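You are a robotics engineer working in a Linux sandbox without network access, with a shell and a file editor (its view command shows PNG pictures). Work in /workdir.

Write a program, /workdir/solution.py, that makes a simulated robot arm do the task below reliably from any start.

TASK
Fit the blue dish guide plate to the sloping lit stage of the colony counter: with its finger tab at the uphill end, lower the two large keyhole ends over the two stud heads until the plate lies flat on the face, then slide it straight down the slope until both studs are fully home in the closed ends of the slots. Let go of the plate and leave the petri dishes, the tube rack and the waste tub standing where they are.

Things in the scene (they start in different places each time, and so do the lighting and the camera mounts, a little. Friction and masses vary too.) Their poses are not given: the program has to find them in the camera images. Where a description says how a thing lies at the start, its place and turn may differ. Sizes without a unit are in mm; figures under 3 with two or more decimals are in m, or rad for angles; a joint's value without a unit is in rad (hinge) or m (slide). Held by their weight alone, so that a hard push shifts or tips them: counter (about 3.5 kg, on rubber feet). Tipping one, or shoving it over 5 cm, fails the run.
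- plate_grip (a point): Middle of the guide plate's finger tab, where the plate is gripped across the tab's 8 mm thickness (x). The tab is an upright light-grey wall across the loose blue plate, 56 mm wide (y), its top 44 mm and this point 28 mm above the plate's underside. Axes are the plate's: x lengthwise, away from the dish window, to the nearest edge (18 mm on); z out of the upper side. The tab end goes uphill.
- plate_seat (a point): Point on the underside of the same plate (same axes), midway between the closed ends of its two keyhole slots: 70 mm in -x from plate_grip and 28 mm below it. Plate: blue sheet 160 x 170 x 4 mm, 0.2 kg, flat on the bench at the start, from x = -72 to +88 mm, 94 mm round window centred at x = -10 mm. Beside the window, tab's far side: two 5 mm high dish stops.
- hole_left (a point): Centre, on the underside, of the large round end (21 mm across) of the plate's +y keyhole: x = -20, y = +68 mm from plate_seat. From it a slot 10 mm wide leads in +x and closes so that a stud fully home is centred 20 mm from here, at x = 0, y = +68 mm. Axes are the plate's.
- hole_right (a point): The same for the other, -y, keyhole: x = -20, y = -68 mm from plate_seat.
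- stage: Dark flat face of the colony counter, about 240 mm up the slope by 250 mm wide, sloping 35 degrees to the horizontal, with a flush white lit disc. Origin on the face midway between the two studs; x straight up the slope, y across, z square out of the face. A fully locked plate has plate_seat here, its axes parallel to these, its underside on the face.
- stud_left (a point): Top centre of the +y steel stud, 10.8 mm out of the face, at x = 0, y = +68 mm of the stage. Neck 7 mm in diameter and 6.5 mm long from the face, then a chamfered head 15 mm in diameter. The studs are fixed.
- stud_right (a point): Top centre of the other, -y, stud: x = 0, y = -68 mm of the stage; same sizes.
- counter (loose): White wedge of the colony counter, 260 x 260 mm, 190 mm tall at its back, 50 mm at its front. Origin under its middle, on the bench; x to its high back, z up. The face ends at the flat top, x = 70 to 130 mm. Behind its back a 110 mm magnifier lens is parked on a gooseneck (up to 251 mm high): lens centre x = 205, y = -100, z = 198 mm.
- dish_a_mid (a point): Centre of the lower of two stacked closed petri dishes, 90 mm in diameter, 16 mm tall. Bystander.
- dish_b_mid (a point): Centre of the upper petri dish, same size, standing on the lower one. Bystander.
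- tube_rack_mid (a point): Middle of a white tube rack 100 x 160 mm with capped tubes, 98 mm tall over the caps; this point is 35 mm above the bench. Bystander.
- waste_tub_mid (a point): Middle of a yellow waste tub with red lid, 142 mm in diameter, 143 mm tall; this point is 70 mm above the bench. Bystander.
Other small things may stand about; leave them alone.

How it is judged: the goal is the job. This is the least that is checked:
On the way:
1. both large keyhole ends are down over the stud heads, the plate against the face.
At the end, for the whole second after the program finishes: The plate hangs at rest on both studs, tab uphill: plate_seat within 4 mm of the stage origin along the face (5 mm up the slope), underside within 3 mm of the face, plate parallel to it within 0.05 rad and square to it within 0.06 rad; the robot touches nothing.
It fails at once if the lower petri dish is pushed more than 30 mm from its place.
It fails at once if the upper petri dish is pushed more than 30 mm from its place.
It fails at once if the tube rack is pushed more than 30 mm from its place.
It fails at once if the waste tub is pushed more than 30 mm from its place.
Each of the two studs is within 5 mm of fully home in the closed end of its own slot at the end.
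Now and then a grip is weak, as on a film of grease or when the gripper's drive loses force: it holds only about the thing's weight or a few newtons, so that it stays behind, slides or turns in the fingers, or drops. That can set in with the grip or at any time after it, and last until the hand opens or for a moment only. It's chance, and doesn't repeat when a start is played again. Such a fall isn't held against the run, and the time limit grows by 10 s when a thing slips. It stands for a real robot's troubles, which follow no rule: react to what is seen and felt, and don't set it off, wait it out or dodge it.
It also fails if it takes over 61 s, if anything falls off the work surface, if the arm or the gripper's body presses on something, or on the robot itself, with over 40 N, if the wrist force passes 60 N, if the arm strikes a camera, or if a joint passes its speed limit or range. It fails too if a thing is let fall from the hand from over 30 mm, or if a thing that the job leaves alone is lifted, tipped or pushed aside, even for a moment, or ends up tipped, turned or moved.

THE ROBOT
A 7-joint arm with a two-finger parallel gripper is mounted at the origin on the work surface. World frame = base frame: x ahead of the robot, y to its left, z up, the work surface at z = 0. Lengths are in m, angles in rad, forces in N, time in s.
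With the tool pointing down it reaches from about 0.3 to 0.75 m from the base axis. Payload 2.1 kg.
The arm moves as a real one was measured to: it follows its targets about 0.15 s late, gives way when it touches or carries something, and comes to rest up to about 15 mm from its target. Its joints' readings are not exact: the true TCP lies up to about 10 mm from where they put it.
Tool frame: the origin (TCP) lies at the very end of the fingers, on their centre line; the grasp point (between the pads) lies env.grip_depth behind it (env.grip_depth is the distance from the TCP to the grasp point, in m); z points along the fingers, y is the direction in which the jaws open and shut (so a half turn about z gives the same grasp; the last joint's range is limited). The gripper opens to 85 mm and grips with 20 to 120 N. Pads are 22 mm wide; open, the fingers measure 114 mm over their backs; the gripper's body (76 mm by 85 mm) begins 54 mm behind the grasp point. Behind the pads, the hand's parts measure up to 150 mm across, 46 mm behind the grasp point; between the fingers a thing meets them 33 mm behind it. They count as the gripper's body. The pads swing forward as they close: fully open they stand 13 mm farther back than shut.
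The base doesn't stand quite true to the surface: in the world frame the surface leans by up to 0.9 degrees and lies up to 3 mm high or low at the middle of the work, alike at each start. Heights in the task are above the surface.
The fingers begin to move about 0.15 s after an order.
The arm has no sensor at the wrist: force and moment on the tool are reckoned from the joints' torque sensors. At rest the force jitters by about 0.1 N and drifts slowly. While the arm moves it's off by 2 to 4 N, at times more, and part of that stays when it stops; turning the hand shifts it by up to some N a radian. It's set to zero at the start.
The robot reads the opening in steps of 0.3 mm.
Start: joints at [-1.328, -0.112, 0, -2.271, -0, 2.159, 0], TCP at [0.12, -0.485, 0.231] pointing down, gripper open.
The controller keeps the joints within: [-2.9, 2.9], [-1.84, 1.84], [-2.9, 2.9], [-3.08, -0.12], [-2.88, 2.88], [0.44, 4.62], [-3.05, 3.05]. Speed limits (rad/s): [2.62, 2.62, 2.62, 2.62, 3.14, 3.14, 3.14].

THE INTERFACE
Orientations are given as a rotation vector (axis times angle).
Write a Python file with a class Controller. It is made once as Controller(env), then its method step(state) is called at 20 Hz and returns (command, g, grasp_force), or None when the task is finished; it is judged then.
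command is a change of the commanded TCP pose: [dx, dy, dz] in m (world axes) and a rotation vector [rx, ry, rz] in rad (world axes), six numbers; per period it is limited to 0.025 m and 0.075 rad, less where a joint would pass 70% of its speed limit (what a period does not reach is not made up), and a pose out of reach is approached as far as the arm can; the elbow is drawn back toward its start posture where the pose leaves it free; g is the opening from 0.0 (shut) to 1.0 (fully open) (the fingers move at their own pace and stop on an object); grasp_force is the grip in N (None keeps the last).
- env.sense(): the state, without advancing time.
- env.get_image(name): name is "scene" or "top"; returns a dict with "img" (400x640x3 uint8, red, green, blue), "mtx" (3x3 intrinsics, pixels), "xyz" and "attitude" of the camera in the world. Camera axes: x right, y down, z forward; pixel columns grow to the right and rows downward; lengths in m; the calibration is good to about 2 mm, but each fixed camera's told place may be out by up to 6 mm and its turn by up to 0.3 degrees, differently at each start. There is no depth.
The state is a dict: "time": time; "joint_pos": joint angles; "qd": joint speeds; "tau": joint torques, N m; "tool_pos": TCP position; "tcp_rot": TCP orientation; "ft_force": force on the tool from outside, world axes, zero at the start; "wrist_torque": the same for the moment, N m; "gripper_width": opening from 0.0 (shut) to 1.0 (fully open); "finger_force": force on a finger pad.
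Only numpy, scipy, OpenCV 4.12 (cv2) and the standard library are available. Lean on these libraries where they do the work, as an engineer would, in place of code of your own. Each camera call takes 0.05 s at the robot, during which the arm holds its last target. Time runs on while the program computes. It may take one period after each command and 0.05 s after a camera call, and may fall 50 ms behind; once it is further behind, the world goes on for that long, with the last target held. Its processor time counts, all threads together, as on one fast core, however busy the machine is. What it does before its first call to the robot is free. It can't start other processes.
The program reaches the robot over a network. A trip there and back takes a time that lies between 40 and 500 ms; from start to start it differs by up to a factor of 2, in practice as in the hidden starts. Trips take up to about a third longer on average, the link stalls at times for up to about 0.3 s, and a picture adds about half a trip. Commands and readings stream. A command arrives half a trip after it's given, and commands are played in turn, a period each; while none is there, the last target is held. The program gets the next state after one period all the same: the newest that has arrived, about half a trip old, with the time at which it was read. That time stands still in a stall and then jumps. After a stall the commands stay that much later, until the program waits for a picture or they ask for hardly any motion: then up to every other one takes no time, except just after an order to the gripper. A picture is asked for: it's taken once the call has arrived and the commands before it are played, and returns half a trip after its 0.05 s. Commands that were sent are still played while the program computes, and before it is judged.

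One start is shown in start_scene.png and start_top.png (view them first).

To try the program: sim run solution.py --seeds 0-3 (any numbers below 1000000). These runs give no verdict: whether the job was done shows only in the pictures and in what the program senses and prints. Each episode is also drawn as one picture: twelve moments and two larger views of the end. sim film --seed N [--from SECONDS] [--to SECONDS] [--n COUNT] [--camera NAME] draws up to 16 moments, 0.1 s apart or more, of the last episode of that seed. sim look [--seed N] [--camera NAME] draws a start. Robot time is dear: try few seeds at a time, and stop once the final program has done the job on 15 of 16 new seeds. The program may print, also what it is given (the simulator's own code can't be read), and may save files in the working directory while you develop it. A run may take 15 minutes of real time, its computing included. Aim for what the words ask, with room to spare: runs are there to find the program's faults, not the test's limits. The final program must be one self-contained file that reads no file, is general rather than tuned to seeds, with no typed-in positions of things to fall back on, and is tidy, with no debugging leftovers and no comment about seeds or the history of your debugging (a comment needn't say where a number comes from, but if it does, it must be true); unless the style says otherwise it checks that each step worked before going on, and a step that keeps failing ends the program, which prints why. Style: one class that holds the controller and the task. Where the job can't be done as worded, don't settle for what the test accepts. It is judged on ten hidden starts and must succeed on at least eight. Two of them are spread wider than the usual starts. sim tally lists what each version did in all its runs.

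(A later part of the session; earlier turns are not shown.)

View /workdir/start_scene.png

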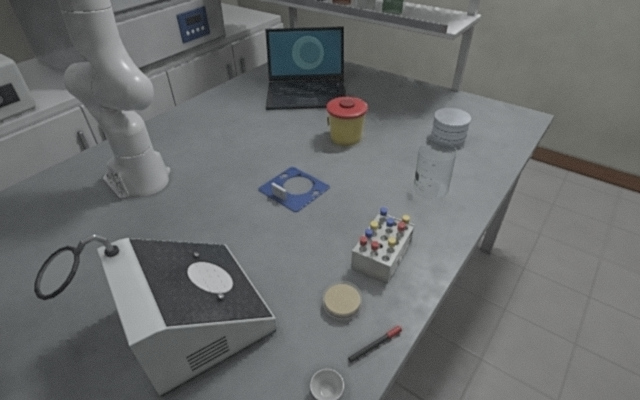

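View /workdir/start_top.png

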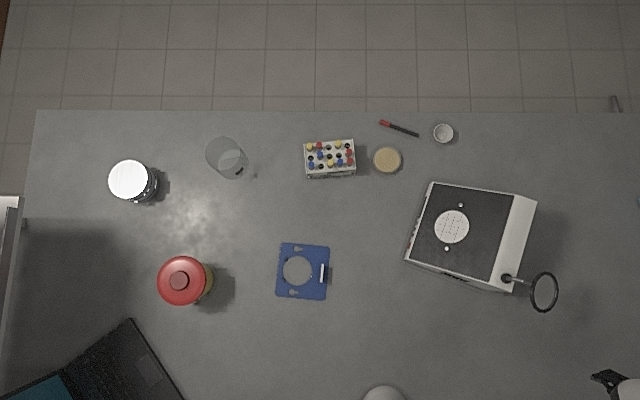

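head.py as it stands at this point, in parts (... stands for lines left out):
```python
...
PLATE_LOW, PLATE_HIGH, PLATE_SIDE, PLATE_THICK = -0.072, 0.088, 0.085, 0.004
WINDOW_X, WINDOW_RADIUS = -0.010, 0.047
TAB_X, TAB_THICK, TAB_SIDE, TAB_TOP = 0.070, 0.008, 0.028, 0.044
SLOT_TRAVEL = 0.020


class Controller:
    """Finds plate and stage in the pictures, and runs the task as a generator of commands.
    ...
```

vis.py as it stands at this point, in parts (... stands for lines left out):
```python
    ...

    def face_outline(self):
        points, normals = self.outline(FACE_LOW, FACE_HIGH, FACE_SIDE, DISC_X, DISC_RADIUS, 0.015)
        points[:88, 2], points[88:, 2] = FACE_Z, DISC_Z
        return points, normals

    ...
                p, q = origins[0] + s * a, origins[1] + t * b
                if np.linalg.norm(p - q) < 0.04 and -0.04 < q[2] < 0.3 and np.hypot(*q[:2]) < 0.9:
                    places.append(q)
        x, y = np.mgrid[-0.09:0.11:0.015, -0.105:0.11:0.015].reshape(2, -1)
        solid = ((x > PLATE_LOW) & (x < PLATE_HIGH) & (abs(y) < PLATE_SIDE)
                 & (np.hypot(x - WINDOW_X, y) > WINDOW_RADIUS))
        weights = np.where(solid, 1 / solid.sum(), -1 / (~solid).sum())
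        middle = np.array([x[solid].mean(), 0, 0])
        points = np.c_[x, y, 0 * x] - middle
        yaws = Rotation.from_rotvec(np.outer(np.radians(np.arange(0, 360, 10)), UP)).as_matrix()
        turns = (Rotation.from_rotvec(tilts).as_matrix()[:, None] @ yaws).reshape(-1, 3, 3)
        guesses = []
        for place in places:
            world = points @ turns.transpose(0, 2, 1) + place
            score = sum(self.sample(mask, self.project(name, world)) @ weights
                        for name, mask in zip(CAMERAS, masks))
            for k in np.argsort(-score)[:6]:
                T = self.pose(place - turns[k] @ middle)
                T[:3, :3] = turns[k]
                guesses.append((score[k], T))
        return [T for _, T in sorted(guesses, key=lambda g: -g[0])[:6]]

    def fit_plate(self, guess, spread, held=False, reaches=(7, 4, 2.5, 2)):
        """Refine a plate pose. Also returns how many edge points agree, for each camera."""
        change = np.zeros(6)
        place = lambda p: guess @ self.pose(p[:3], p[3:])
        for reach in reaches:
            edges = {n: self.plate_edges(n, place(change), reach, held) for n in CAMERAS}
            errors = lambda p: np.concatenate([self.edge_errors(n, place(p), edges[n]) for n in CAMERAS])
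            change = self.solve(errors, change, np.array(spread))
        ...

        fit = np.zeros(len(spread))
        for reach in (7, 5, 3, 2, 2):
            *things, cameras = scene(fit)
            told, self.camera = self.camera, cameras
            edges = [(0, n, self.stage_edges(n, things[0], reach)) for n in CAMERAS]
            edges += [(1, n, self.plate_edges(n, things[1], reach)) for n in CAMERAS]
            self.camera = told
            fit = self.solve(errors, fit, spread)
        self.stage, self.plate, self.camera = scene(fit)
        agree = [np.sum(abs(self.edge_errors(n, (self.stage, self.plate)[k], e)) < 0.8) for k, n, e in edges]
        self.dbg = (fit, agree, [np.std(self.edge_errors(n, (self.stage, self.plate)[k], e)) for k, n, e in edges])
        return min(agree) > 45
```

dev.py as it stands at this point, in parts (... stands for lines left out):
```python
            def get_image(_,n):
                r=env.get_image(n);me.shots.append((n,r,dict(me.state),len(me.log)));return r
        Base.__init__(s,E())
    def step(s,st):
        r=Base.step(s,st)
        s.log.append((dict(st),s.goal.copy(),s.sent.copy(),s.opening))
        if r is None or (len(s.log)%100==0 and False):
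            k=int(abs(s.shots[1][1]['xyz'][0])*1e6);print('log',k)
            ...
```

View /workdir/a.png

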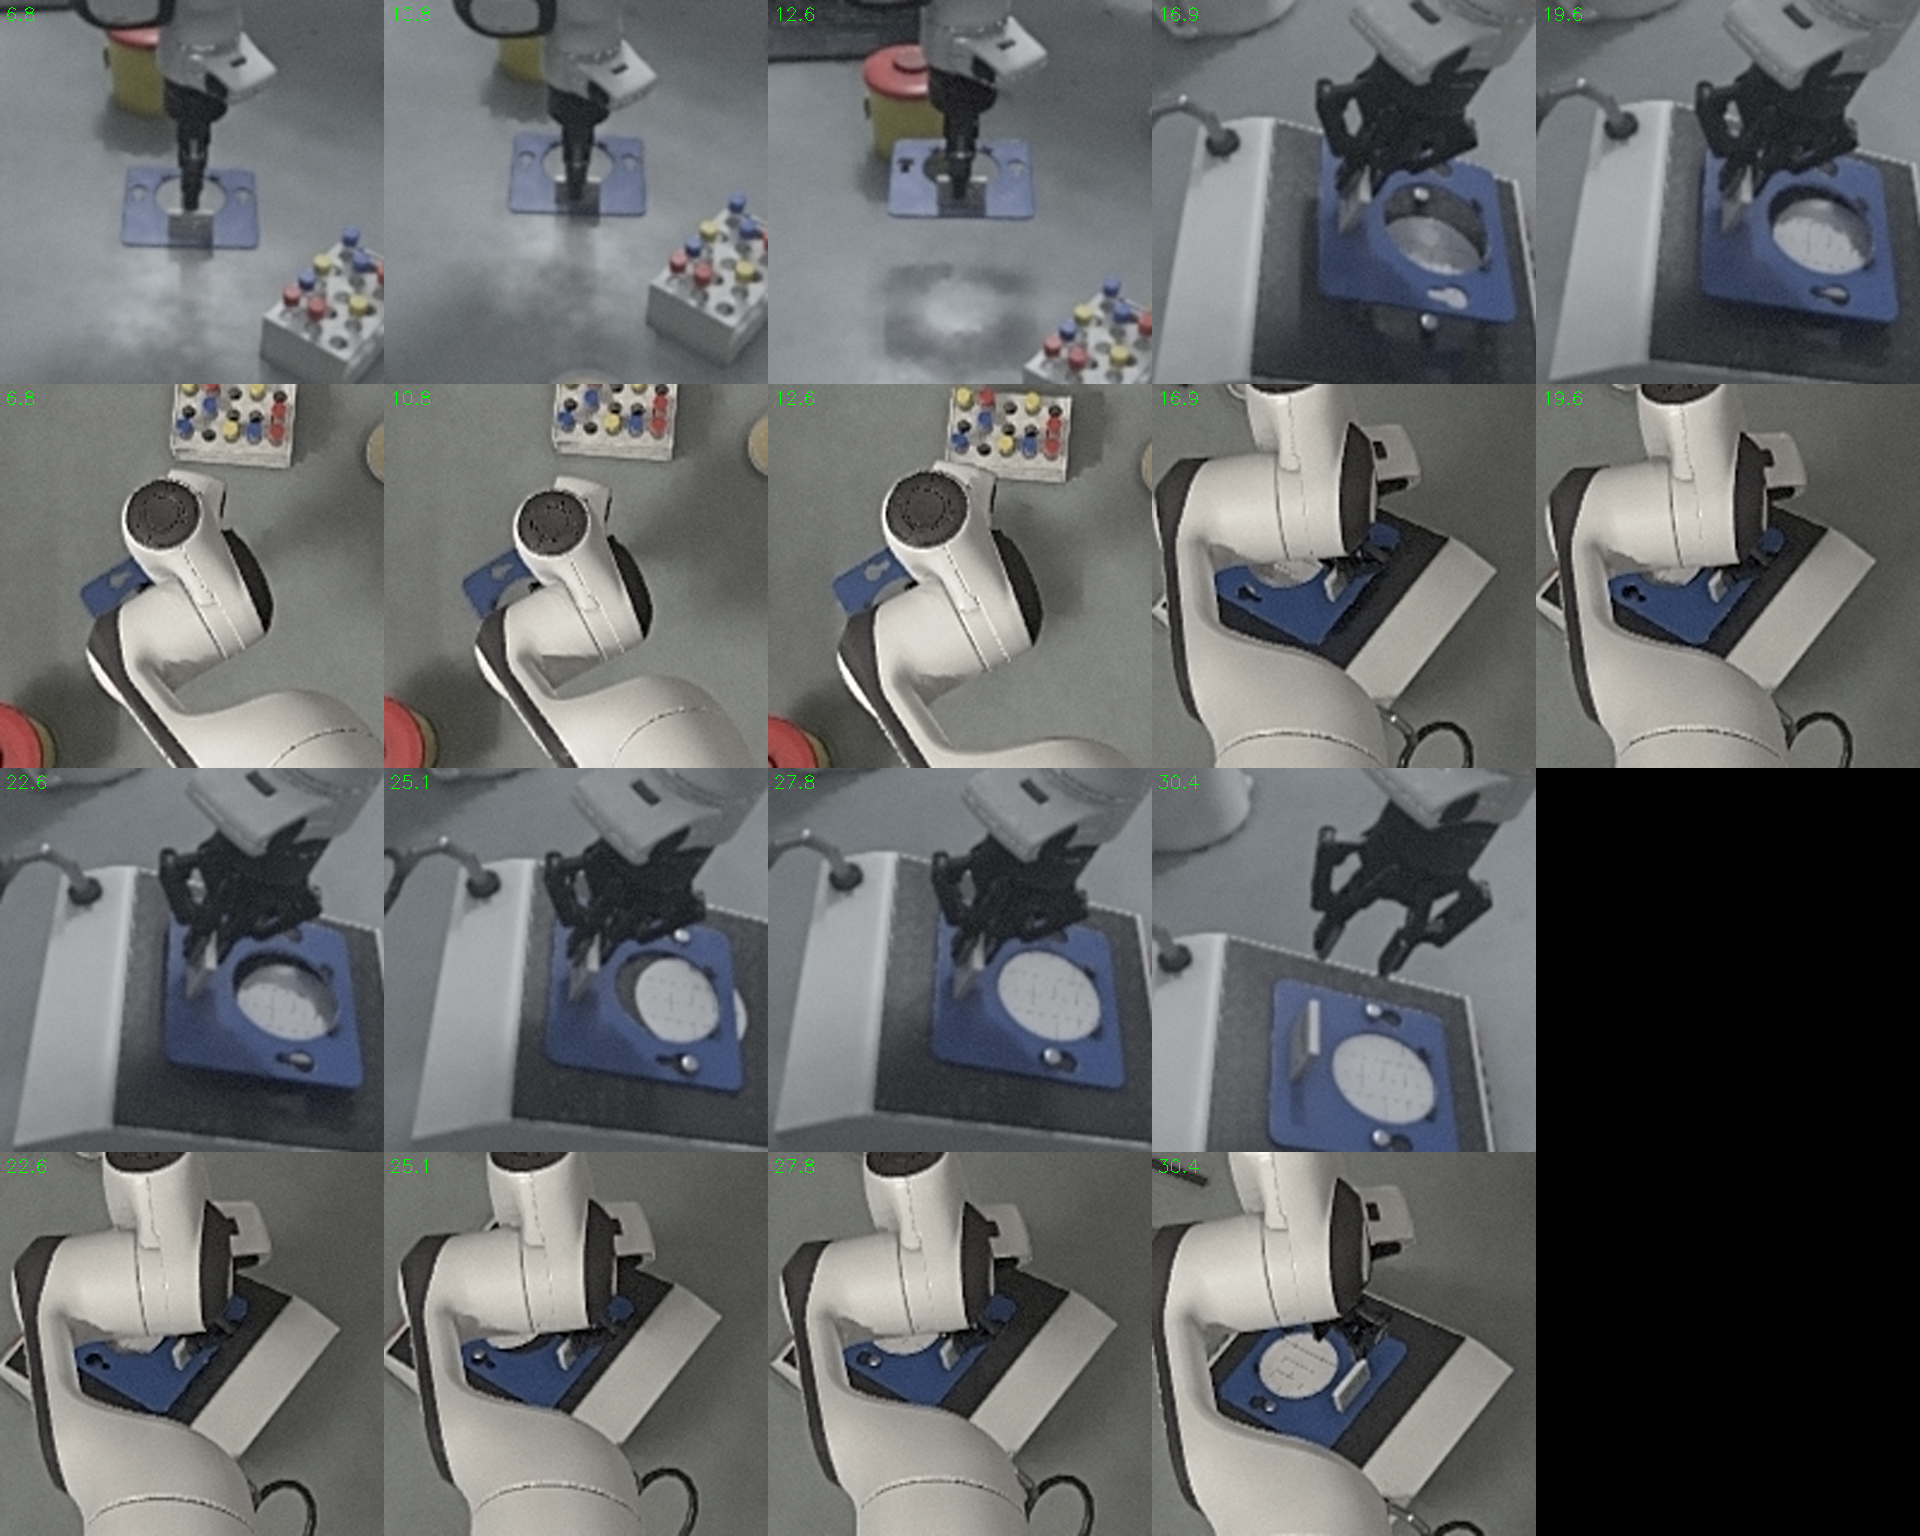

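```bash
cd /workdir; python3 - <<'E'
h=open('head.py').read()
h=h.replace('''SLOT_TRAVEL = 0.020
''','''SLOT_TRAVEL = 0.020

# The hand's pose on the tab, in the plate's frame: pointing down, the jaws along the plate's x.
GRASP = np.array([[0, 1, 0, TAB_X], [1, 0, 0, 0], [0, 0, -1, 0.018], [0, 0, 0, 1.0]])
JAW_SPAN, JAWS_OPEN, GRIP_FORCE = 0.085, 0.55, 80.0
TRAVEL_HEIGHT = 0.33    # the fingertips clear the magnifier
CARRY_HEIGHT = 0.125    # the plate clears the tube rack
HOVER = 0.045           # above the face, where the plate is first lined up
PRESS = 0.008           # aimed this far into the face, the soft arm presses with a few newtons
NOSE_DOWN = 0.012       # the plate's low edge lands first, so that pressing the tab flattens it
ATTEMPTS = 4
''')
open('head.py','w').write(h)
s=open('vis.py').read()
a=s.index("        x, y = np.mgrid[-0.09");b=s.index("    def fit_plate")
s=s[:a]+'''        yaws = Rotation.from_rotvec(np.outer(np.radians(np.arange(0, 360, 10)), UP)).as_matrix()
        turns = (Rotation.from_rotvec(tilts).as_matrix()[:, None] @ yaws).reshape(-1, 3, 3)
        guesses = np.tile(np.eye(4), (len(places), len(turns), 1, 1))
        guesses[..., :3, :3] = turns
        guesses[..., :3, 3] = np.reshape(places, (-1, 1, 3)) - turns @ [BLUE_MIDDLE, 0, 0]
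        return self.rank_plates(guesses.reshape(-1, 4, 4), masks)

    def rank_plates(self, guesses, masks):
        """The few plate poses that best put the sheet on blue and its surroundings off it."""
        x, y = np.mgrid[-0.09:0.11:0.015, -0.105:0.11:0.015].reshape(2, -1)
        solid = ((x > PLATE_LOW) & (x < PLATE_HIGH) & (abs(y) < PLATE_SIDE)
                 & (np.hypot(x - WINDOW_X, y) > WINDOW_RADIUS))
        weights = np.where(solid, 1 / solid.sum(), -1 / (~solid).sum())
        world = np.c_[x, y, 0 * x, 1 + 0 * x] @ guesses[:, :3].transpose(0, 2, 1)
        score = sum(self.sample(mask, self.project(name, world)) @ weights
                    for name, mask in zip(CAMERAS, masks))
        return guesses[np.argsort(-score)[:8]]

'''+s[b:]
s=s.replace('''        self.dbg = (fit, agree, [np.std(self.edge_errors(n, (self.stage, self.plate)[k], e)) for k, n, e in edges])
''','')
s=s.replace('''        self.stage, self.plate, self.camera = scene(fit)
        agree = [np.sum(abs(self.edge_errors(n, (self.stage, self.plate)[k], e)) < 0.8) for k, n, e in edges]
        return min(agree) > 45
''','''        *things, cameras = scene(fit)
        if min(np.sum(abs(self.edge_errors(n, things[k], e, cameras[n])) < 0.8) for k, n, e in edges) < 40:
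            return False
        (self.stage, self.plate), self.camera = things, cameras
        return True

    def refit_stage(self):
        """Follow the counter, should it have been nudged along the bench."""
        change = np.zeros(3)
        place = lambda p: self.moved(self.stage, np.r_[p[:2], 0, 0, 0, p[2]])
        for reach in (6, 3, 2):
            edges = {n: self.stage_edges(n, place(change), reach) for n in CAMERAS}
            errors = lambda p: np.concatenate([self.edge_errors(n, place(p), edges[n]) for n in CAMERAS])
            change = self.solve(errors, change, np.array([0.01, 0.01, 0.05]))
        if np.linalg.norm(change * [1, 1, 0.1]) > 0.0015:
            self.stage = place(change)

    def find_plate_near(self, expected):
        """The plate's pose under the hand, allowing for its having slid or turned, or None."""
        spread = [0.01, 0.01, 0.02, 0.1, 0.03, 0.03]
        best, agree = self.fit_plate(expected, spread, held=True)
        if agree[0] < 55 or abs(self.relative(best, expected)[2]) > 0.006:
            pivot = self.pose((TAB_X, 0, 0.03))
            guesses = np.array([expected @ pivot @ self.pose((0, y, z), (roll, pitch, 0)) @ np.linalg.inv(pivot)
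                                for y in (-0.01, 0, 0.01) for z in np.arange(-0.028, 0.015, 0.007)
                                for roll in np.arange(-3, 4) * 0.12 for pitch in np.arange(-3, 2) * 0.1])
            for guess in self.rank_plates(guesses, [self.blue_blobs(n)[0] for n in CAMERAS])[:4]:
                plate, count = self.fit_plate(guess, [0.01, 0.01, 0.02, 0.1, 0.1, 0.03], held=True)
                if count.sum() > agree.sum() + 5:
                    best, agree = plate, count
        self.note("near", self.relative(best, expected) * 1e3, agree, self.relative(best, self.stage) * 1e3)
        return best if agree.sum() >= 45 else None
''')
open('vis.py','w').write(s)
h=open('head.py').read().replace("SLOT_TRAVEL = 0.020\n","SLOT_TRAVEL = 0.020\nBLUE_MIDDLE = 0.014     # x of the middle of the sheet's area\n");open('head.py','w').write(h)
E
cat > top.py <<'E'
    def __init__(self, env):
        self.env = env
        self.state = env.sense()
        self.mtx, self.camera, self.grey, self.blue = {}, {}, {}, {}
        self.stage = self.plate = None      # as last seen
        self.grasp = GRASP                  # the hand's pose in the held plate's frame
        self.goal = self.sent = self.hand   # where the hand should be, and what was commanded
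        self.trim = np.zeros(6)             # added to the goal, against friction and sag
        self.opening = JAWS_OPEN
        self.holding = False
        self.lookout = self.at_height(self.hand, TRAVEL_HEIGHT)
        self.task = self.run()

    def step(self, state):
        self.state = state
        return next(self.task, None)

    # ------------------------------------------------------------------ the task

    def run(self):
        for _ in range(ATTEMPTS):
            self.look()
            if self.survey():
                break
        else:
            print("Stopped: the plate and the counter were not both found in the pictures.")
            return
        bench_spot = self.plate
        for _ in range(ATTEMPTS):
            try:
                yield from self.pick()
                if not self.over_studs(self.plate):
                    yield from self.lift()
                    yield from self.carry()
                    yield from self.lower_over_studs()
                yield from self.slide_home()
                yield from self.let_go()
                self.plate = self.see_plate(self.plate)
                if not self.locked(self.plate):
                    raise RuntimeError("the released plate is not home")
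            except RuntimeError as trouble:
                print(f"{self.state['time']:.1f} s: {trouble}")
                yield from self.back_off(bench_spot)
                if self.plate is None:
                    print("Stopped: the plate was not found lying tab up.")
                    return
            if self.locked(self.plate):
                print("Done: the plate hangs on both studs.")
                return
        print(f"Stopped: the plate is not home after {ATTEMPTS} attempts.")

    def pick(self):
        """Come down on the tab, square to the plate, and grip it."""
        self.grasp = GRASP
        target = self.plate @ GRASP
        above = self.backed(target, 0.13)
        yield from self.move(*self.swing(above), above, self.backed(target, 0.06), speed=0.45)
        yield from self.settle(0.2)
        yield from self.glide(self.backed(target, 0.028), 0.04)
        yield from self.glide(target, 0.04, tail=0.35, limit=14.0)
        self.note("grasp err", self.relative(self.hand, target) * 1e3)
        if np.linalg.norm(self.difference(target, self.hand)[:3]) > 0.014:
            raise RuntimeError("the fingers did not get down beside the tab")
        self.opening = 0.0
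        yield from self.wait_for(lambda: self.state["finger_force"] > 0.6 * GRIP_FORCE, 1.5)
        yield from self.wait(0.15)
        if abs(self.width - TAB_THICK) > 0.004:
            raise RuntimeError("the fingers did not close on the tab")
        self.holding = True
        self.measure_grasp(self.plate)

    def lift(self):
        """Raise the plate a little, and see that it has come along with the hand."""
        clear = self.unhooked(self.plate)
        if clear is not self.plate:
            yield from self.glide(clear @ self.grasp, 0.025, tail=0.3, limit=15.0)
        yield from self.move(self.backed(self.goal, 0.03), speed=0.08, limit=20.0)
        yield from self.settle()
        slip = self.measure_grasp()
        if np.linalg.norm(slip[:3]) > 0.008 or np.linalg.norm(slip[3:]) > 0.12:
            raise RuntimeError("the plate slipped as it was lifted")

    def carry(self):
        """Bring the plate in front of the stage, tilting it on the way, and then over the studs."""
        hover = self.on_stage(SLOT_TRAVEL, HOVER)
        if self.relative(self.plate, self.stage)[0] > -0.06 and self.near_stage(self.plate):
            way = [self.backed(self.goal, 0.02)]
        else:
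            rise = max(CARRY_HEIGHT - self.plate[2, 3], 0.03)
            way = [self.at_height(self.goal, self.goal[2, 3] + rise), self.on_stage(-0.11, 0.145)]
        yield from self.move(*way, self.on_stage(0.0, 0.08), hover, speed=0.3)
        yield from self.settle()
        self.measure_grasp()

    def lower_over_studs(self):
        """Line the keyholes up by sight on the way down, then press until both are over the heads."""
        for _ in range(3):
            if np.linalg.norm(self.relative(self.grasp, GRASP)[3:]) > 0.35:
                raise RuntimeError("the plate has turned in the fingers")
            yield from self.move(self.on_stage(SLOT_TRAVEL, HOVER - 0.005), speed=0.08, ease=3)
            yield from self.glide(self.on_stage(SLOT_TRAVEL, 0.020), 0.018, tail=0.3)
            self.measure_grasp()
            yield from self.move(self.on_stage(SLOT_TRAVEL, 0.019), speed=0.08, ease=2)
            pressed = self.on_stage(SLOT_TRAVEL, -PRESS)
            yield from self.glide(pressed, 0.018, tail=0.35, limit=18.0)
            self.note("down", self.relative(self.held_plate, self.stage) * 1e3)
            for k in range(50):
                if self.keyhole_gap(self.held_plate) < 0.004:
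                    break
                radius, angle = 0.003 + 0.0001 * k, 0.4 * k
                yield self.send(pressed @ self.pose((radius * np.cos(angle), radius * np.sin(angle), 0)))
                self.check_grip()
            yield from self.move(pressed, ease=2)
            self.note("searched", k, self.relative(self.held_plate, self.stage) * 1e3)
            self.measure_grasp()
            if self.over_studs(self.plate):
                return
            yield from self.move(self.backed(self.goal, HOVER + PRESS), speed=0.1, limit=20.0)
            yield from self.settle()
            self.refit_stage()
            self.measure_grasp()
        raise RuntimeError("the keyholes would not go over the studs")

    def slide_home(self):
        """Push down the slope, pressing on the face, until the slots' ends stop the plate."""
        start = self.relative(self.plate, self.stage)[0]
        yield from self.move(self.on_stage(start, -PRESS), speed=0.05, ease=2)
        for overrun in (0.012, 0.020):
            yield from self.glide(self.on_stage(-overrun, -PRESS), 0.025, tail=0.5, limit=18.0, gain=0.03)
            self.measure_grasp()
            if self.relative(self.plate, self.stage)[0] < 0.002:
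                return
        raise RuntimeError("the plate stuck short of the slots' ends")

    def let_go(self):
        """Take the load off the arm, open the fingers and draw them back."""
        if self.opening == 0.0:
            yield from self.move(self.moved(self.goal, 0.7 * self.difference(self.hand, self.goal)), ease=4)
            self.opening, self.holding = JAWS_OPEN, False
            yield from self.wait_for(lambda: self.width > 0.8 * JAWS_OPEN * JAW_SPAN, 1.5)
            if self.width < 2 * TAB_THICK:
                raise RuntimeError("the fingers did not open")
        yield from self.move(self.backed(self.hand, 0.09), speed=0.2)
        yield from self.settle()

    def back_off(self, bench_spot):
        """Set the plate down if it is still held, leave the cameras' view, and find it anew."""
        self.holding = False
        yield from self.settle()
        gripped = self.opening == 0.0 and self.width > TAB_THICK / 2
        if gripped and not self.over_studs(self.held_plate):
            yield from self.set_down(bench_spot)
        yield from self.let_go()
        yield from self.move(*self.swing(self.lookout), self.lookout, speed=0.45)
        yield from self.settle()
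        self.look()
        self.refit_stage()
        leans = [(0, 0, 0)] + [(lean * np.cos(a), lean * np.sin(a), 0) for lean in (0.3, 0.6, 0.9)
                               for a in np.arange(12) * np.pi / 6]
        self.plate = self.find_plate(np.array(leans))
        self.note("refound", self.plate is not None and (self.relative(self.plate, np.eye(4)) * 1e3, self.relative(self.plate, self.stage) * 1e3))

    def set_down(self, bench_spot):
        """Lay the plate back where it lay at the start."""
        target = bench_spot @ GRASP
        if np.linalg.norm(self.difference(target, self.goal)[:2]) > 0.02:
            way = [self.backed(self.goal, 0.06)]
            if self.near_stage(self.held_plate):
                way.append(self.on_stage(-0.11, 0.145))
            yield from self.move(*way, self.backed(target, CARRY_HEIGHT), self.backed(target, 0.06), speed=0.3)
        yield from self.glide(self.backed(target, -0.004), 0.04, tail=0.3, limit=10.0)

    # ------------------------------------------------------------------ the plate and the stage

    def on_stage(self, x, z):
        """The hand's pose that holds plate_seat at x up the slope and z above the face."""
        return self.stage @ self.pose((x, 0, z), (0, -NOSE_DOWN, 0)) @ self.grasp

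    @property
    def held_plate(self):
        return self.hand @ np.linalg.inv(self.grasp)

    def see_plate(self, expected):
        self.look()
        self.state = self.env.sense()
        plate = self.find_plate_near(self.held_plate if expected is None else expected)
        if plate is None:
            raise RuntimeError("the plate is not where it should be")
        return plate

    def measure_grasp(self, expected=None):
        """See how the plate sits in the hand, and return how it has moved there."""
        self.plate = self.see_plate(expected)
        self.check_grip()
        slip = self.relative(self.plate, self.held_plate)
        self.grasp = np.linalg.inv(self.plate) @ self.hand
        self.note("grasp", self.relative(self.grasp, GRASP) * 1e3)
        return slip

    def check_grip(self):
        if self.holding and self.width < TAB_THICK / 3:
            raise RuntimeError("the plate has left the fingers")

    def studs_on_plate(self, plate):
        """The feet of the two studs, in the plate's frame."""
        return self.apply(np.linalg.inv(plate) @ self.stage, [(0, STUD_Y, 0), (0, -STUD_Y, 0)])

    def keyhole_gap(self, plate):
        return -self.studs_on_plate(plate)[:, 2].min()

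    def near_stage(self, plate):
        return np.linalg.norm(self.relative(plate, self.stage)[:3]) < 0.15

    def over_studs(self, plate):
        """Whether each stud stands in its own keyhole, with the plate down on the face."""
        x, y, z = (self.studs_on_plate(plate) - [(0, STUD_Y, 0), (0, -STUD_Y, 0)]).T
        return bool(np.all((x < 0.006) & (x > -SLOT_TRAVEL - 0.007) & (abs(y) < 0.006) & (abs(z) < 0.0055)))

    def locked(self, plate):
        return self.over_studs(plate) and self.studs_on_plate(plate)[:, 0].min() > -0.003

    def unhooked(self, plate):
        """Where to shift a plate that has slid under a stud's head, so that it can be lifted."""
        for x, y, z in self.studs_on_plate(plate):
            to_hole = np.array([x + SLOT_TRAVEL, y - np.copysign(STUD_Y, y), 0])
            to_window = np.array([x - WINDOW_X, y, 0])
            if abs(z) < 0.006 and abs(to_hole[1]) < 0.008 and -0.008 < to_hole[0] < 0.026:
                return plate @ self.pose(to_hole)
            if abs(z) < 0.006 and 0.03 < np.linalg.norm(to_window) < WINDOW_RADIUS + 0.002:
                return plate @ self.pose(0.3 * to_window)
        return plate

    # ------------------------------------------------------------------ motion

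    @property
    def hand(self):
        return self.pose(self.state["tool_pos"], self.state["tcp_rot"])

    @property
    def width(self):
        return self.state["gripper_width"] * JAW_SPAN

    def backed(self, hand, distance):
        return hand @ self.pose((0, 0, -distance))

    def at_height(self, T, height):
        return self.pose((0, 0, height - T[2, 3])) @ T

    def send(self, goal):
        """This period's command towards the goal."""
        self.goal = goal
        change = self.difference(self.moved(goal, self.trim), self.sent)
        change /= max(1.0, np.linalg.norm(change[:3]) / 0.024, np.linalg.norm(change[3:]) / 0.07)
        self.sent = self.moved(self.sent, change)
        return change, self.opening, GRIP_FORCE

    def wait(self, seconds):
        yield from self.wait_for(lambda: False, seconds)

    def wait_for(self, condition, seconds):
        end = self.state["time"] + seconds
        while self.state["time"] < end and not condition():
            yield self.send(self.goal)
            self.check_grip()

    def settle(self, least=0.35):
        yield from self.wait(least)
        yield from self.wait_for(lambda: np.abs(self.state["qd"]).max() < 0.04, 0.8)

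    def swing(self, target):
        """Poses that lead round the base, at travel height, to above the target."""
        ends = [self.at_height(T, max(TRAVEL_HEIGHT, T[2, 3])) for T in (self.goal, target)]
        bearings = [np.arctan2(T[1, 3], T[0, 3]) for T in ends]
        first, last = (self.pose(turn=-b * UP) @ T for b, T in zip(bearings, ends))
        count = 1 + int(abs(bearings[1] - bearings[0]) / 0.25)
        return [self.pose(turn=np.interp(s, (0, 1), bearings) * UP)
                @ self.moved(first, s * self.difference(last, first)) for s in np.linspace(0, 1, count + 1)]

    def between(self, start, end, speed):
        """One pose for each period of a straight move."""
        change = self.difference(end, start)
        seconds = max(np.linalg.norm(change[:3]) / speed, np.linalg.norm(change[3:]) / 0.9)
        count = max(1, int(np.ceil(seconds / PERIOD)))
        return [self.moved(start, change * k / count) for k in range(1, count + 1)]

    def force_since(self, before):
        return np.linalg.norm(self.state["ft_force"] - before)

    def move(self, *poses, speed=0.1, ease=8, limit=30.0):
        """Move through the poses, with start, corners and stop rounded over `ease` periods."""
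        path = [self.goal] * (ease - 1)
        for pose in poses:
            path += self.between(path[-1], pose, speed)
        path = np.array(path + [path[-1]] * (ease - 1))
        force = np.array(self.state["ft_force"])
        for k in range(len(path) - ease + 1):
            mean = path[k:k + ease].mean(axis=0)
            mean[:3, :3] = Rotation.from_matrix(path[k:k + ease, :3, :3]).mean().as_matrix()
            yield self.send(mean)
            self.check_grip()
            if self.force_since(force) > limit:
                self.goal = self.hand
                raise RuntimeError("the hand met something on its way")

    def glide(self, target, speed, tail=0.0, limit=30.0, gain=0.07):
        """A slow straight move that steers out sideways errors, and stops short at a force.

        The joints stick when at rest, so the trim is learnt only here, while they slide.
        """
        way = self.difference(target, self.goal)[:3]
        way /= max(np.linalg.norm(way), 1e-9)
        force = np.array(self.state["ft_force"])
        for pose in self.between(self.goal, target, speed):
            read_at = self.state["time"]
            yield self.send(pose)
            self.check_grip()
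            if self.force_since(force) > limit:
                break
            if self.state["time"] > read_at:
                error = self.difference(pose, self.hand)
                for free in (way, pose[:3, 2]):
                    error[:3] -= free * (error[:3] @ free)
                self.trim += gain * error
        if tail:
            yield from self.settle(tail)

E
python3 - <<'E'
s=open('/workdir/dev.py').read()
s=s.replace("    def step(s,st):","    def note(s,*a):print('  %.1f'%s.state['time'],*a)\n    def step(s,st):")
s=s.replace("        r=Base.step(s,st)\n","        try:r=Base.step(s,st)\n        except Exception:\n            import traceback;print(traceback.format_exc());r=None\n")
open('/workdir/dev.py','w').write(s)
E
cat head.py top.py vis.py dev.py > exp.py; sim run exp.py --seeds 1-4
```

```text
seed 1: ran (23.53 s, 0.12 s of it while the program computed)
  peaks (forces smoothed over 0.04 s; joint_speed as a share of its limit): {'wrist_N': 13.7, 'joint_speed': 0.33}
  printed:
      7.8 grasp err [-0.8 -0.2  0.9  3.  -0.1  6.3]
      8.8 near [ 2.4  0.5  0.5 -6.7 -5.9 -7.6] [63 39] [-420.7 -176.9  158.5    6.1  604.7   41.5]
      8.8 grasp [-0.8 -3.1  1.9  9.6  7.3 -1.9]
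      10.3 near [ 0.   0.5 -0.7  0.9  9.1 -1.1] [58 42] [-411.1 -169.7  182.4   25.3  631.5   33.8]
      10.3 grasp [-1.2 -3.3  0.6  0.5  6.4 -3.1]
      13.3 near [-9.  -1.1 -1.5 10.2  7.3 -2.2] [84 14] [  4.    0.5  43.5 -10.3  10.7 -22. ]
      13.3 grasp [ 0.3  5.6 -1.4 -6.8 -3.8 -5.3]
      15.3 near [-0.4  0.6 -0.  -0.4  7.  -2.4] [79 13] [19.3 -0.2 20.  -0.6 -2.8  2. ]
      15.3 grasp [ -0.1   5.9  -2.  -13.8  -3.4  -7.7]
      17.3 down [19.3 -0.3 -1.1  4.4 -4.9 13.1]
      17.4 searched 0 [19.2 -0.2 -1.1  4.5 -4.9 12.9]
      17.8 near [ 0.   0.2  2.4 -1.1  8.4  3.7] [76 13] [19.2  0.1  1.3  3.6  3.5 16.2]
      17.8 grasp [ -0.6   5.7  -0.2 -22.3  -2.3  -4. ]
      19.9 near [ 0.3 -0.6  0.4 -9.  11.6 -2.8] [74 12] [ 0.1  0.2  1.1  2.   4.4 -8.2]
      19.9 grasp [  0.    5.2  -0.7 -33.8   6.7  -6.7]
      22.2 near [-0.  -0.1 -0.2  1.5 -3.8  7.1] [81 22] [ 0.1  0.1  0.9  3.5  0.6 -1.1]
    Done: the plate hangs on both studs.
    log 383357
seed 2: ran (23.26 s, 0.1 s of it while the program computed)
  peaks (forces smoothed over 0.04 s; joint_speed as a share of its limit): {'wrist_N': 11.67, 'joint_speed': 0.4}
  printed:
      7.4 grasp err [-1.  -0.3  0.8  1.5  1.4 18.9]
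      8.4 near [  0.4   1.7   0.2   7.  -10.9 -17.8] [64 49] [-341.1 -322.2  102.3  110.2  595.5  319.9]
      8.4 grasp [-1.2 -0.8  1.9 12.7 -5.3  2.1]
      9.8 near [-0.  -0.2 -1.1  7.  12.2 -4.6] [65 53] [-333.3 -317.7  127.9  130.3  630.8  308.8]
      9.8 grasp [ -0.6  -1.   -0.    0.5 -12.3  -2.4]
      12.9 near [ -6.4  -1.6   0.6 -11.7   4.    7.6] [67 32] [  7.2  -0.8  46.6 -43.    3.  -19.6]
      12.9 grasp [ 0.3  5.4  0.2 -3.5 -0.6  5.3]
      14.9 near [ -0.   -0.3   0.3 -15.2  -0.9   1.6] [66 28] [ 19.6  -1.1  21.  -15.1 -10.   10.7]
      14.9 grasp [ 0.2  5.4  0.6 -2.5 14.6  6.8]
      16.9 down [20.2 -0.4  0.2  4.4 -8.4  0.9]
      17.0 searched 0 [20.2 -0.4  0.2  4.5 -8.4  1. ]
      17.5 near [-0.  -0.9  1.4 -4.4 -2.9  0.3] [67 24] [ 20.1  -1.2   1.5   0.5 -11.2   1.3]
      17.5 grasp [ 1.   5.5  2.2  0.4 19.   7.2]
      19.7 near [ 0.7 -0.3 -0.1 -6.9 -4.5 -3.1] [65 20] [ 0.8 -1.2  1.1 13.2 -9.9 -3.4]
      19.7 grasp [ 1.4  4.9  2.4  4.9 25.8  4.1]
      21.9 near [  0.6  -0.3   0.7 -15.5   2.6   5.3] [66 39] [ 1.4 -1.5  1.8 -2.4 -7.4  1.8]
    Done: the plate hangs on both studs.
    log 394775
seed 3: ran (23.53 s, 0.17 s of it while the program computed)
  peaks (forces smoothed over 0.04 s; joint_speed as a share of its limit): {'wrist_N': 12.27, 'joint_speed': 0.35}
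  printed:
      7.5 grasp err [-0.9 -0.2  0.5  2.2  0.1  7.7]
      8.7 near [  4.1   1.4  -0.3  20.6  -8.3 -22.4] [65 61] [-425.8 -248.8  161.1   27.   603.    15.5]
      8.7 grasp [ -0.5  -5.4   0.7  11.5 -18.3  -0.1]
      10.0 near [ 0.3  0.  -1.  -5.3  3.2  1.8] [65 61] [-416.5 -242.7  184.3   35.4  624.     5.6]
      10.0 grasp [ -0.8  -5.8  -0.5   8.3 -13.    1.6]
      13.2 near [ -8.5  -1.2   1.7 -10.7   0.7   6.2] [63 19] [  4.3   0.8  47.1 -45.5   2.5 -33.2]
      13.2 grasp [-0.2  2.8  1.1  7.7 -2.3  7.8]
      15.2 near [-1.6 -1.5 -1.3 -5.1 15.7  8.7] [62 11] [17.5 -1.6 17.8 -4.7  6.3  6.7]
      15.2 grasp [ 0.6  4.1 -1.3 -8.   2.9 16.6]
      17.2 down [19.8 -1.1 -2.4  3.6 -6.3  4.5]
      17.4 searched 0 [19.7 -1.1 -2.4  3.6 -6.1  4.2]
      17.6 near [ 0.8  1.1  3.  -1.4 -1.7 -1.5] [65  9] [20.4  0.   0.6  2.1 -7.2  2.2]
      17.6 grasp [-0.3  3.4  1.8 -6.2  4.3 15.1]
      19.9 near [ 0.7  0.3  0.5 -2.5  6.5 -5.7] [62  9] [ 0.4 -0.6  0.8  6.9 -2.6 -3. ]
      19.9 grasp [ -0.2   2.6   1.9 -12.7   6.8   9.4]
      22.1 near [ 0.5  0.3 -0.   2.8  2.4  1. ] [62 17] [ 0.9 -0.4  0.8  9.8 -0.2 -2. ]
    Done: the plate hangs on both studs.
    log 407803
seed 4: ran (22.37 s, 0.17 s of it while the program computed)
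  peaks (forces smoothed over 0.04 s; joint_speed as a share of its limit): {'wrist_N': 12.14, 'joint_speed': 0.64}
  printed:
      6.9 grasp err [-0.2  1.2 -0.3 -4.6  7.3 -0.2]
      8.2 near [  4.1   1.3  -0.1  14.5 -13.3  -2.7] [64 66] [-201.9 -348.5    4.5  155.   590.4  433.3]
      8.2 grasp [ 0.1 -2.9  0.2  4.6 -2.1 -1.2]
      9.5 near [ 0.1  0.4 -1.6 -3.9 -3.4 -4.5] [65 68] [-194.9 -341.8   28.   161.8  601.7  404.2]
      9.5 grasp [-0.  -2.9 -1.2  7.9  1.8 -5.7]
      12.5 near [-5.2 -1.  -2.7  3.7  4.7 10.5] [63 37] [  7.4  -1.3  42.2 -15.5   8.1 -21.9]
      12.5 grasp [ 0.3  2.2 -4.2  3.2 -1.8  4.8]
      14.4 near [-0.3  0.   0.2  3.7  6.8 -4.8] [64 35] [ 19.4   0.1  19.8   3.2  -3.9 -10.8]
      14.4 grasp [ 0.7  2.4 -4.5 -3.6 -5.5  0.1]
      16.4 down [19.4  0.6 -0.4  9.2 -6.1  4.1]
      16.4 searched 0 [19.4  0.6 -0.4  9.2 -6.1  4.1]
      16.7 near [ 0.4 -0.3  1.8 -1.8 -1.1  5.3] [65 33] [19.8  0.3  1.4  7.5 -7.2  9.4]
      16.7 grasp [ 0.6  2.  -2.6 -2.5 -3.8  5.4]
      18.8 near [ 0.1  0.3 -0.3 -1.3  6.2 -9.3] [65 35] [ 1.1  1.2  0.3 20.9 -4.2  5.2]
      18.8 grasp [ 0.9  1.8 -3.3 -8.6 -2.4 -3.9]
      21.0 near [ -0.5   0.5  -0.    1.    1.  -12.5] [64 49] [ 0.7  1.7  0.3 21.9 -3.1 -7.3]
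    Done: the plate hangs on both studs.
    log 384406
seed 1 drawn, picture: /workdir/pics/film_11_1.png
seed 2 drawn, picture: /workdir/pics/film_11_2.png
seed 3 drawn, picture: /workdir/pics/film_11_3.png
seed 4 drawn, picture: /workdir/pics/film_11_4.png
4 run
```

View /workdir/pics/film_11_4.png

```bash
cd /workdir; sed -i 's/FACE_Z, DISC_Z = .*/FACE_Z = -0.002         # where the dark face'"'"'s outline appears to lie/' head.py; sed -i 's/points\[:88, 2\], points\[88:, 2\] = FACE_Z, DISC_Z/points[:88, 2] = FACE_Z/' vis.py; cat head.py top.py vis.py dev.py > exp.py; sim run exp.py --seeds 5-12 > o.txt; grep -v -e ' grasp \[' -e searched o.txt
```

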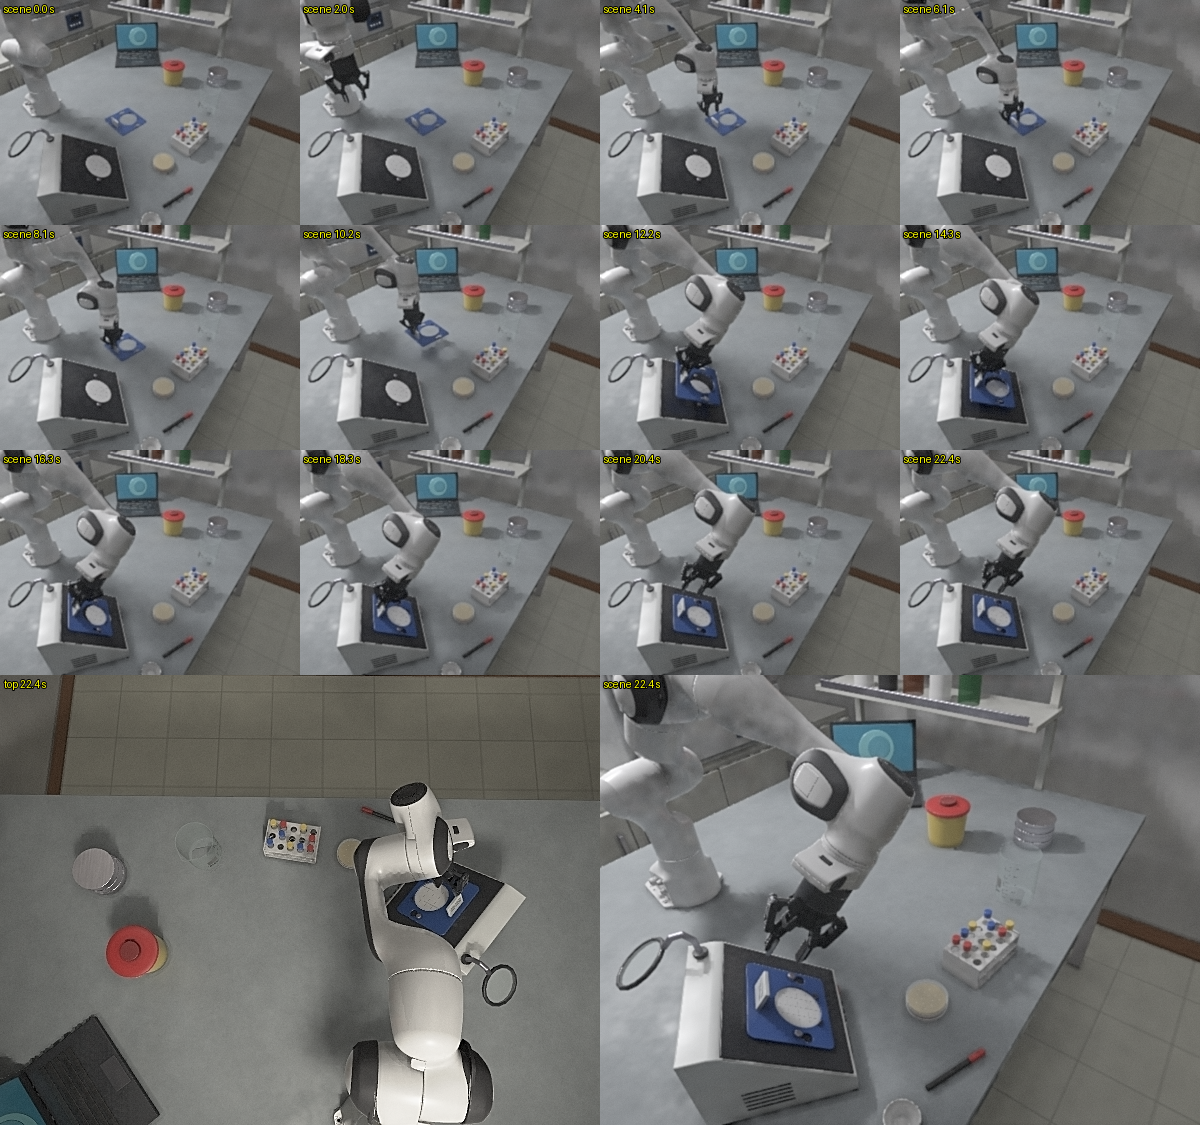

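```text
seed 5: ran (23.67 s, 0.13 s of it while the program computed)
  peaks (forces smoothed over 0.04 s; joint_speed as a share of its limit): {'wrist_N': 11.31, 'joint_speed': 0.49}
  printed:
      7.5 grasp err [ 1.   0.9 -0.5 -3.6  9.7 -2.7]
      8.6 near [ 5.6  0.5 -0.4  6.1 -6.  -9.2] [65 55] [-288.1 -406.    64.5   68.9  603.4  195.8]
      10.0 near [ 0.6  0.9 -0.3 -3.6 -1.3 -0.6] [63 58] [-280.3 -400.6   88.7   70.4  621.3  176.4]
      13.4 near [ -8.7  -3.8  -0.2 -10.1  -1.6   9.5] [62 34] [  3.9   0.2  45.5 -33.7  -5.5 -26.4]
      15.5 near [-1.2 -0.3 -1.2 -7.  12.   5.2] [61 29] [18.5  0.1 19.2 -6.   1.1 -1.7]
      17.5 down [20.3 -1.  -1.4  0.6 -6.7 13.6]
      17.9 near [ 0.1  0.1  2.   3.  -1.6 -5.8] [64 25] [20.4 -1.   0.7  3.6 -7.7  7.7]
      20.1 near [ 0.8 -0.3 -0.8 -9.3  2.1 -2.6] [63 26] [ 0.8 -1.4  0.9  8.5 -1.1  0.6]
      22.4 near [-0.1  0.6 -0.5 -3.1 -5.4 -3.2] [62 40] [ 0.8 -0.9  0.4  5.4 -6.5 -2.6]
    Done: the plate hangs on both studs.
    log 393330
seed 6: ran (24.03 s, 0.09 s of it while the program computed)
  peaks (forces smoothed over 0.04 s; joint_speed as a share of its limit): {'wrist_N': 12.73, 'joint_speed': 0.4}
  printed:
      7.5 grasp err [ 0.   1.   0.1 -6.3  7.2  2. ]
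      8.8 near [  5.2   0.4   0.4  -7.5 -10.8  -6.7] [57 57] [-327.8 -337.7   93.3  191.4  576.9  619.8]
      10.2 near [ 0.3  0.5 -1.2  6.8 -1.  -7.5] [56 60] [-320.8 -330.7  116.9  212.3  593.2  588.5]
      13.5 near [-6.6  1.2 -1.2 -0.2 -2.8 20.9] [64 19] [  7.5   6.7  42.8 -19.4 -10.9 -23.7]
      15.5 near [-0.4  0.3 -1.   1.7  5.3 -3.3] [62 19] [19.   0.7 18.1  3.  -5.  -7.5]
      17.4 down [20.8 -2.  -1.5  3.4 -7.8  5.2]
      18.0 near [ 0.4  0.4  2.4 -4.  -8.  -1.7] [64 18] [ 21.1  -1.5   0.8   0.2 -15.9   4.7]
      20.4 near [ 0.7  0.3 -1.1  2.8  1.1 -6.2] [62 16] [ 0.8 -0.2  0.6 17.3 -6.4  0.3]
      22.7 near [ 0.1 -0.1 -0.4 -8.6  0.3  0.2] [61 31] [ 0.9 -0.3  0.2  8.7 -6.   0.5]
    Done: the plate hangs on both studs.
    log 420491
seed 7: ran (24.17 s, 0.12 s of it while the program computed)
  peaks (forces smoothed over 0.04 s; joint_speed as a share of its limit): {'wrist_N': 12.93, 'joint_speed': 0.39}
  printed:
      7.6 grasp err [-0.5 -0.6  0.8  1.8  2.   6.6]
      8.7 near [ -0.9   0.4  -1.9  16.2 -19.6 -14.6] [59 27] [-309.1 -335.6   77.4  346.8  543.1 1015.4]
      10.1 near [ 0.2 -0.3 -1.1 15.5  8.   7.4] [58 29] [-302.  -330.7  102.3  384.8  573.7 1012.9]
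      13.9 near [ -0.8   1.5  -0.  -33.6   3.   11.5] [65 37] [ 13.4   1.6  45.8 -53.4  -3.8   2.5]
      15.9 near [-0.9 -0.1 -1.5  5.   6.5 -4.7] [66 24] [18.6 -0.4 19.2  6.9 -2.9 -3.4]
      17.9 down [19.6  0.  -2.1  5.3 -6.5  1.9]
      18.3 near [ 0.5  0.1  2.2 -3.1 -3.7  4.4] [65 24] [ 19.9   0.2   0.1   2.8 -10.5   6.3]
      20.6 near [ 0.8 -0.2 -0.5 -2.4  5.8 -0. ] [65 25] [ 0.4 -1.1 -0.2 11.  -2.1  2.1]
      22.8 near [ 0.   0.4 -0.1  2.  -0.6 -6.5] [65 45] [ 0.4 -0.7 -0.3 13.  -2.6 -4.4]
    Done: the plate hangs on both studs.
    log 380189
seed 8: ran (23.18 s, 0.08 s of it while the program computed)
  peaks (forces smoothed over 0.04 s; joint_speed as a share of its limit): {'wrist_N': 14.82, 'joint_speed': 0.31}
  printed:
      7.3 grasp err [-0.1 -1.   0.7  4.   3.8 10.7]
      8.8 near [  2.4   0.6   0.5  -2.5  -6.6 -13.7] [58 42] [-332.4 -105.1   96.6  112.3  596.7  359.9]
      10.2 near [-0.6  0.2 -1.6  8.7 10.9 -3.2] [57 44] [-323.5  -96.7  120.1  144.6  621.3  346.5]
      13.0 near [-3.   1.1  0.1  3.1  1.  -9.3] [73 15] [ 11.    3.8  45.7 -14.9   1.2 -35.7]
      14.9 near [-1.4  0.2 -0.6  3.9 10.7  0.4] [68 13] [17.9  0.3 19.3  4.6  0.8  1.6]
      16.9 down [19.2 -0.7 -0.8  4.6 -3.9 14. ]
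      17.4 near [-0.   0.2  2.2  3.3  9.2  5.5] [71 13] [19.1 -0.5  1.4  8.1  5.5 19.9]
      19.6 near [ 0.6 -0.4  0.4 -8.8  8.5 -6.6] [72 13] [  1.6   0.3   1.2   8.    3.3 -13.5]
      21.9 near [ 0.1  0.8 -0.9  2.1  7.8  0.5] [70 24] [  1.7   1.1   0.3  10.2  11.1 -13. ]
    Done: the plate hangs on both studs.
    log 415319
seed 9: ran (22.51 s, 0.34 s of it while the program computed)
  peaks (forces smoothed over 0.04 s; joint_speed as a share of its limit): {'wrist_N': 13.36, 'joint_speed': 0.32}
  printed:
      6.7 grasp err [-1.  -0.3  0.5  1.6  1.3  0.2]
      7.8 near [ -3.2   0.3  -0.8  15.7  -2.8 -12.9] [55 42] [-387.4 -114.4  133.6  184.   596.8  529.4]
      9.2 near [  0.5  -0.1  -0.1 -18.4  19.6   8.3] [47 37] [-377.4 -105.2  156.3  192.6  618.7  536.5]
      12.3 near [ -2.1   0.3   0.7   5.1 -14.8  -3.5] [70 19] [ 12.    3.8  44.7  -4.9 -16.7 -21.7]
      14.3 near [ -1.3  -0.7  -0.4 -10.8   7.   13. ] [64 18] [ 17.7  -0.8  17.8 -10.2  -1.5  16.6]
      16.3 down [20.8 -2.8 -1.   3.9 -4.8  3.8]
      16.7 near [ 0.  -0.3  1.6  1.   1.6 -4.4] [67 16] [20.6 -3.1  0.6  5.2 -3.2 -0.1]
      18.9 near [ 0.8 -0.   0.5 -6.   6.5 -5.2] [65 16] [ 1.  -0.7  1.2  7.9  0.5 -8. ]
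      21.2 near [-0.1 -0.2 -0.7 -7.1 -2.3  1.6] [65 30] [ 0.9 -0.8  0.5  0.7 -1.7 -6.4]
    Done: the plate hangs on both studs.
    log 393713
seed 10: ran (23.69 s, 0.59 s of it while the program computed)
  peaks (forces smoothed over 0.04 s; joint_speed as a share of its limit): {'wrist_N': 11.83, 'joint_speed': 0.58}
  printed:
      7.6 grasp err [-0.6  0.5  0.2 -4.6  3.9  2.2]
      8.7 near [  1.    0.7  -1.   13.4 -17.4 -10.5] [53 51] [-284.2 -424.7   61.1  320.4  550.9  945.8]
      10.2 near [  0.6   0.2  -0.6 -15.    9.9   2.8] [54 52] [-277.9 -418.9   86.   322.3  567.8  932.3]
      13.7 near [-5.3 -2.6  0.7  4.2 -7.1 12. ] [64 37] [  8.6   1.7  45.3 -18.2 -13.4 -24.9]
      15.7 near [-0.3  0.1 -0.4 -4.8 -0.3 -3.9] [63 33] [ 19.1   0.3  19.4  -4.1 -10.7 -11.5]
      17.6 down [20.   0.2  0.1  6.3 -8.4  3.4]
      18.0 near [-0.  -0.2  1.1 -3.3 -5.3 -3.3] [64 31] [ 19.9  -0.1   1.2   3.2 -13.4   0.8]
      20.1 near [ 0.5 -0.2 -1.1 -7.5  0.1 -0.5] [64 29] [ 2.  -1.4  1.4 13.4 -3.6 21.2]
      22.4 near [ -0.8   1.5  -0.8  -0.3  -7.9 -24.1] [65 42] [  1.1   0.    0.6  13.2 -11.3  -3. ]
    Done: the plate hangs on both studs.
    log 420141
seed 11: ran (22.97 s, 0.18 s of it while the program computed)
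  peaks (forces smoothed over 0.04 s; joint_speed as a share of its limit): {'wrist_N': 11.92, 'joint_speed': 0.47}
  printed:
      7.5 grasp err [-0.6 -0.   0.6  0.7  2.1 10.9]
      8.5 near [  7.6   1.7  -0.1  11.3 -14.4 -16.7] [65 52] [-290.4 -279.9   66.5   86.   595.   228.7]
      9.9 near [ 0.2  0.5 -0.7 -4.  -2.4 -2.5] [69 53] [-281.6 -274.2   90.9   94.1  611.   212.1]
      12.8 near [-7.8  0.7 -3.8  4.2 20.1  5. ] [66 31] [  6.2   1.9  41.7 -31.9  16.6 -35.5]
      14.8 near [-0.2 -0.  -0.2 -0.2 -1.9 -6.4] [65 27] [ 20.2  -0.6  20.5  -2.6 -15.4 -10.8]
      16.8 down [19.   1.  -1.9  7.6 -5.8  7.6]
      17.2 near [ 0.2 -0.6  2.5 -1.7  0.5  7.7] [66 24] [19.1  0.4  0.6  6.2 -5.1 15.9]
      19.4 near [  0.6   0.2  -1.   -1.3   2.5 -10.4] [64 23] [ 1.5 -0.5  0.1 17.7  1.  -1.9]
      21.6 near [ 0.1  0.   0.2 -9.2 -1.3 -3.7] [67 39] [ 1.6 -0.5  0.3  8.5 -0.2 -5.6]
    Done: the plate hangs on both studs.
    log 390295
seed 12: ran (22.98 s)
  peaks (forces smoothed over 0.04 s; joint_speed as a share of its limit): {'wrist_N': 14.38, 'joint_speed': 0.41}
  printed:
      7.5 grasp err [-1.  -0.2  0.7  1.8  0.6 14.2]
      8.4 near [  1.4   1.9   0.2   5.8  -8.1 -21.9] [65 60] [-308.7 -293.5   79.7   77.   600.8  221.4]
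      9.8 near [  0.   -0.1  -0.7 -15.6   3.1   2.1] [65 63] [-300.1 -289.1  105.2   76.1  623.8  221.6]
      12.8 near [-5.9 -3.6  1.1 -3.2  6.2  7. ] [61 26] [  8.1  -3.2  47.2 -37.9   2.9 -25.1]
      14.9 near [-1.4  0.3 -0.6  3.8  9.5 -2.1] [64 19] [18.4  0.2 20.3  5.2 -0.5 -3.5]
      16.9 down [20.3 -1.2 -1.3  2.3 -4.4  7.1]
      17.2 near [  0.3  -0.8   1.8 -12.   -0.7   5.8] [65 19] [ 20.5  -2.1   0.4 -10.   -4.5  12.9]
      19.4 near [  0.3   1.   -0.3   7.2  10.  -11.3] [65 19] [ 0.8 -0.4  0.8 17.7  7.3 -1.8]
      21.7 near [  0.4   0.1  -1.3 -13.   -0.8  -3.2] [65 37] [ 1.2 -0.3 -0.4  4.6  6.5 -4.9]
    Done: the plate hangs on both studs.
    log 402960
seed 5 drawn, picture: /workdir/pics/film_19_5.png
seed 6 drawn, picture: /workdir/pics/film_19_6.png
seed 7 drawn, picture: /workdir/pics/film_19_7.png
seed 8 drawn, picture: /workdir/pics/film_19_8.png
seed 9 drawn, picture: /workdir/pics/film_19_9.png
seed 10 drawn, picture: /workdir/pics/film_19_10.png
seed 11 drawn, picture: /workdir/pics/film_19_11.png
seed 12 drawn, picture: /workdir/pics/film_19_12.png
8 run
```

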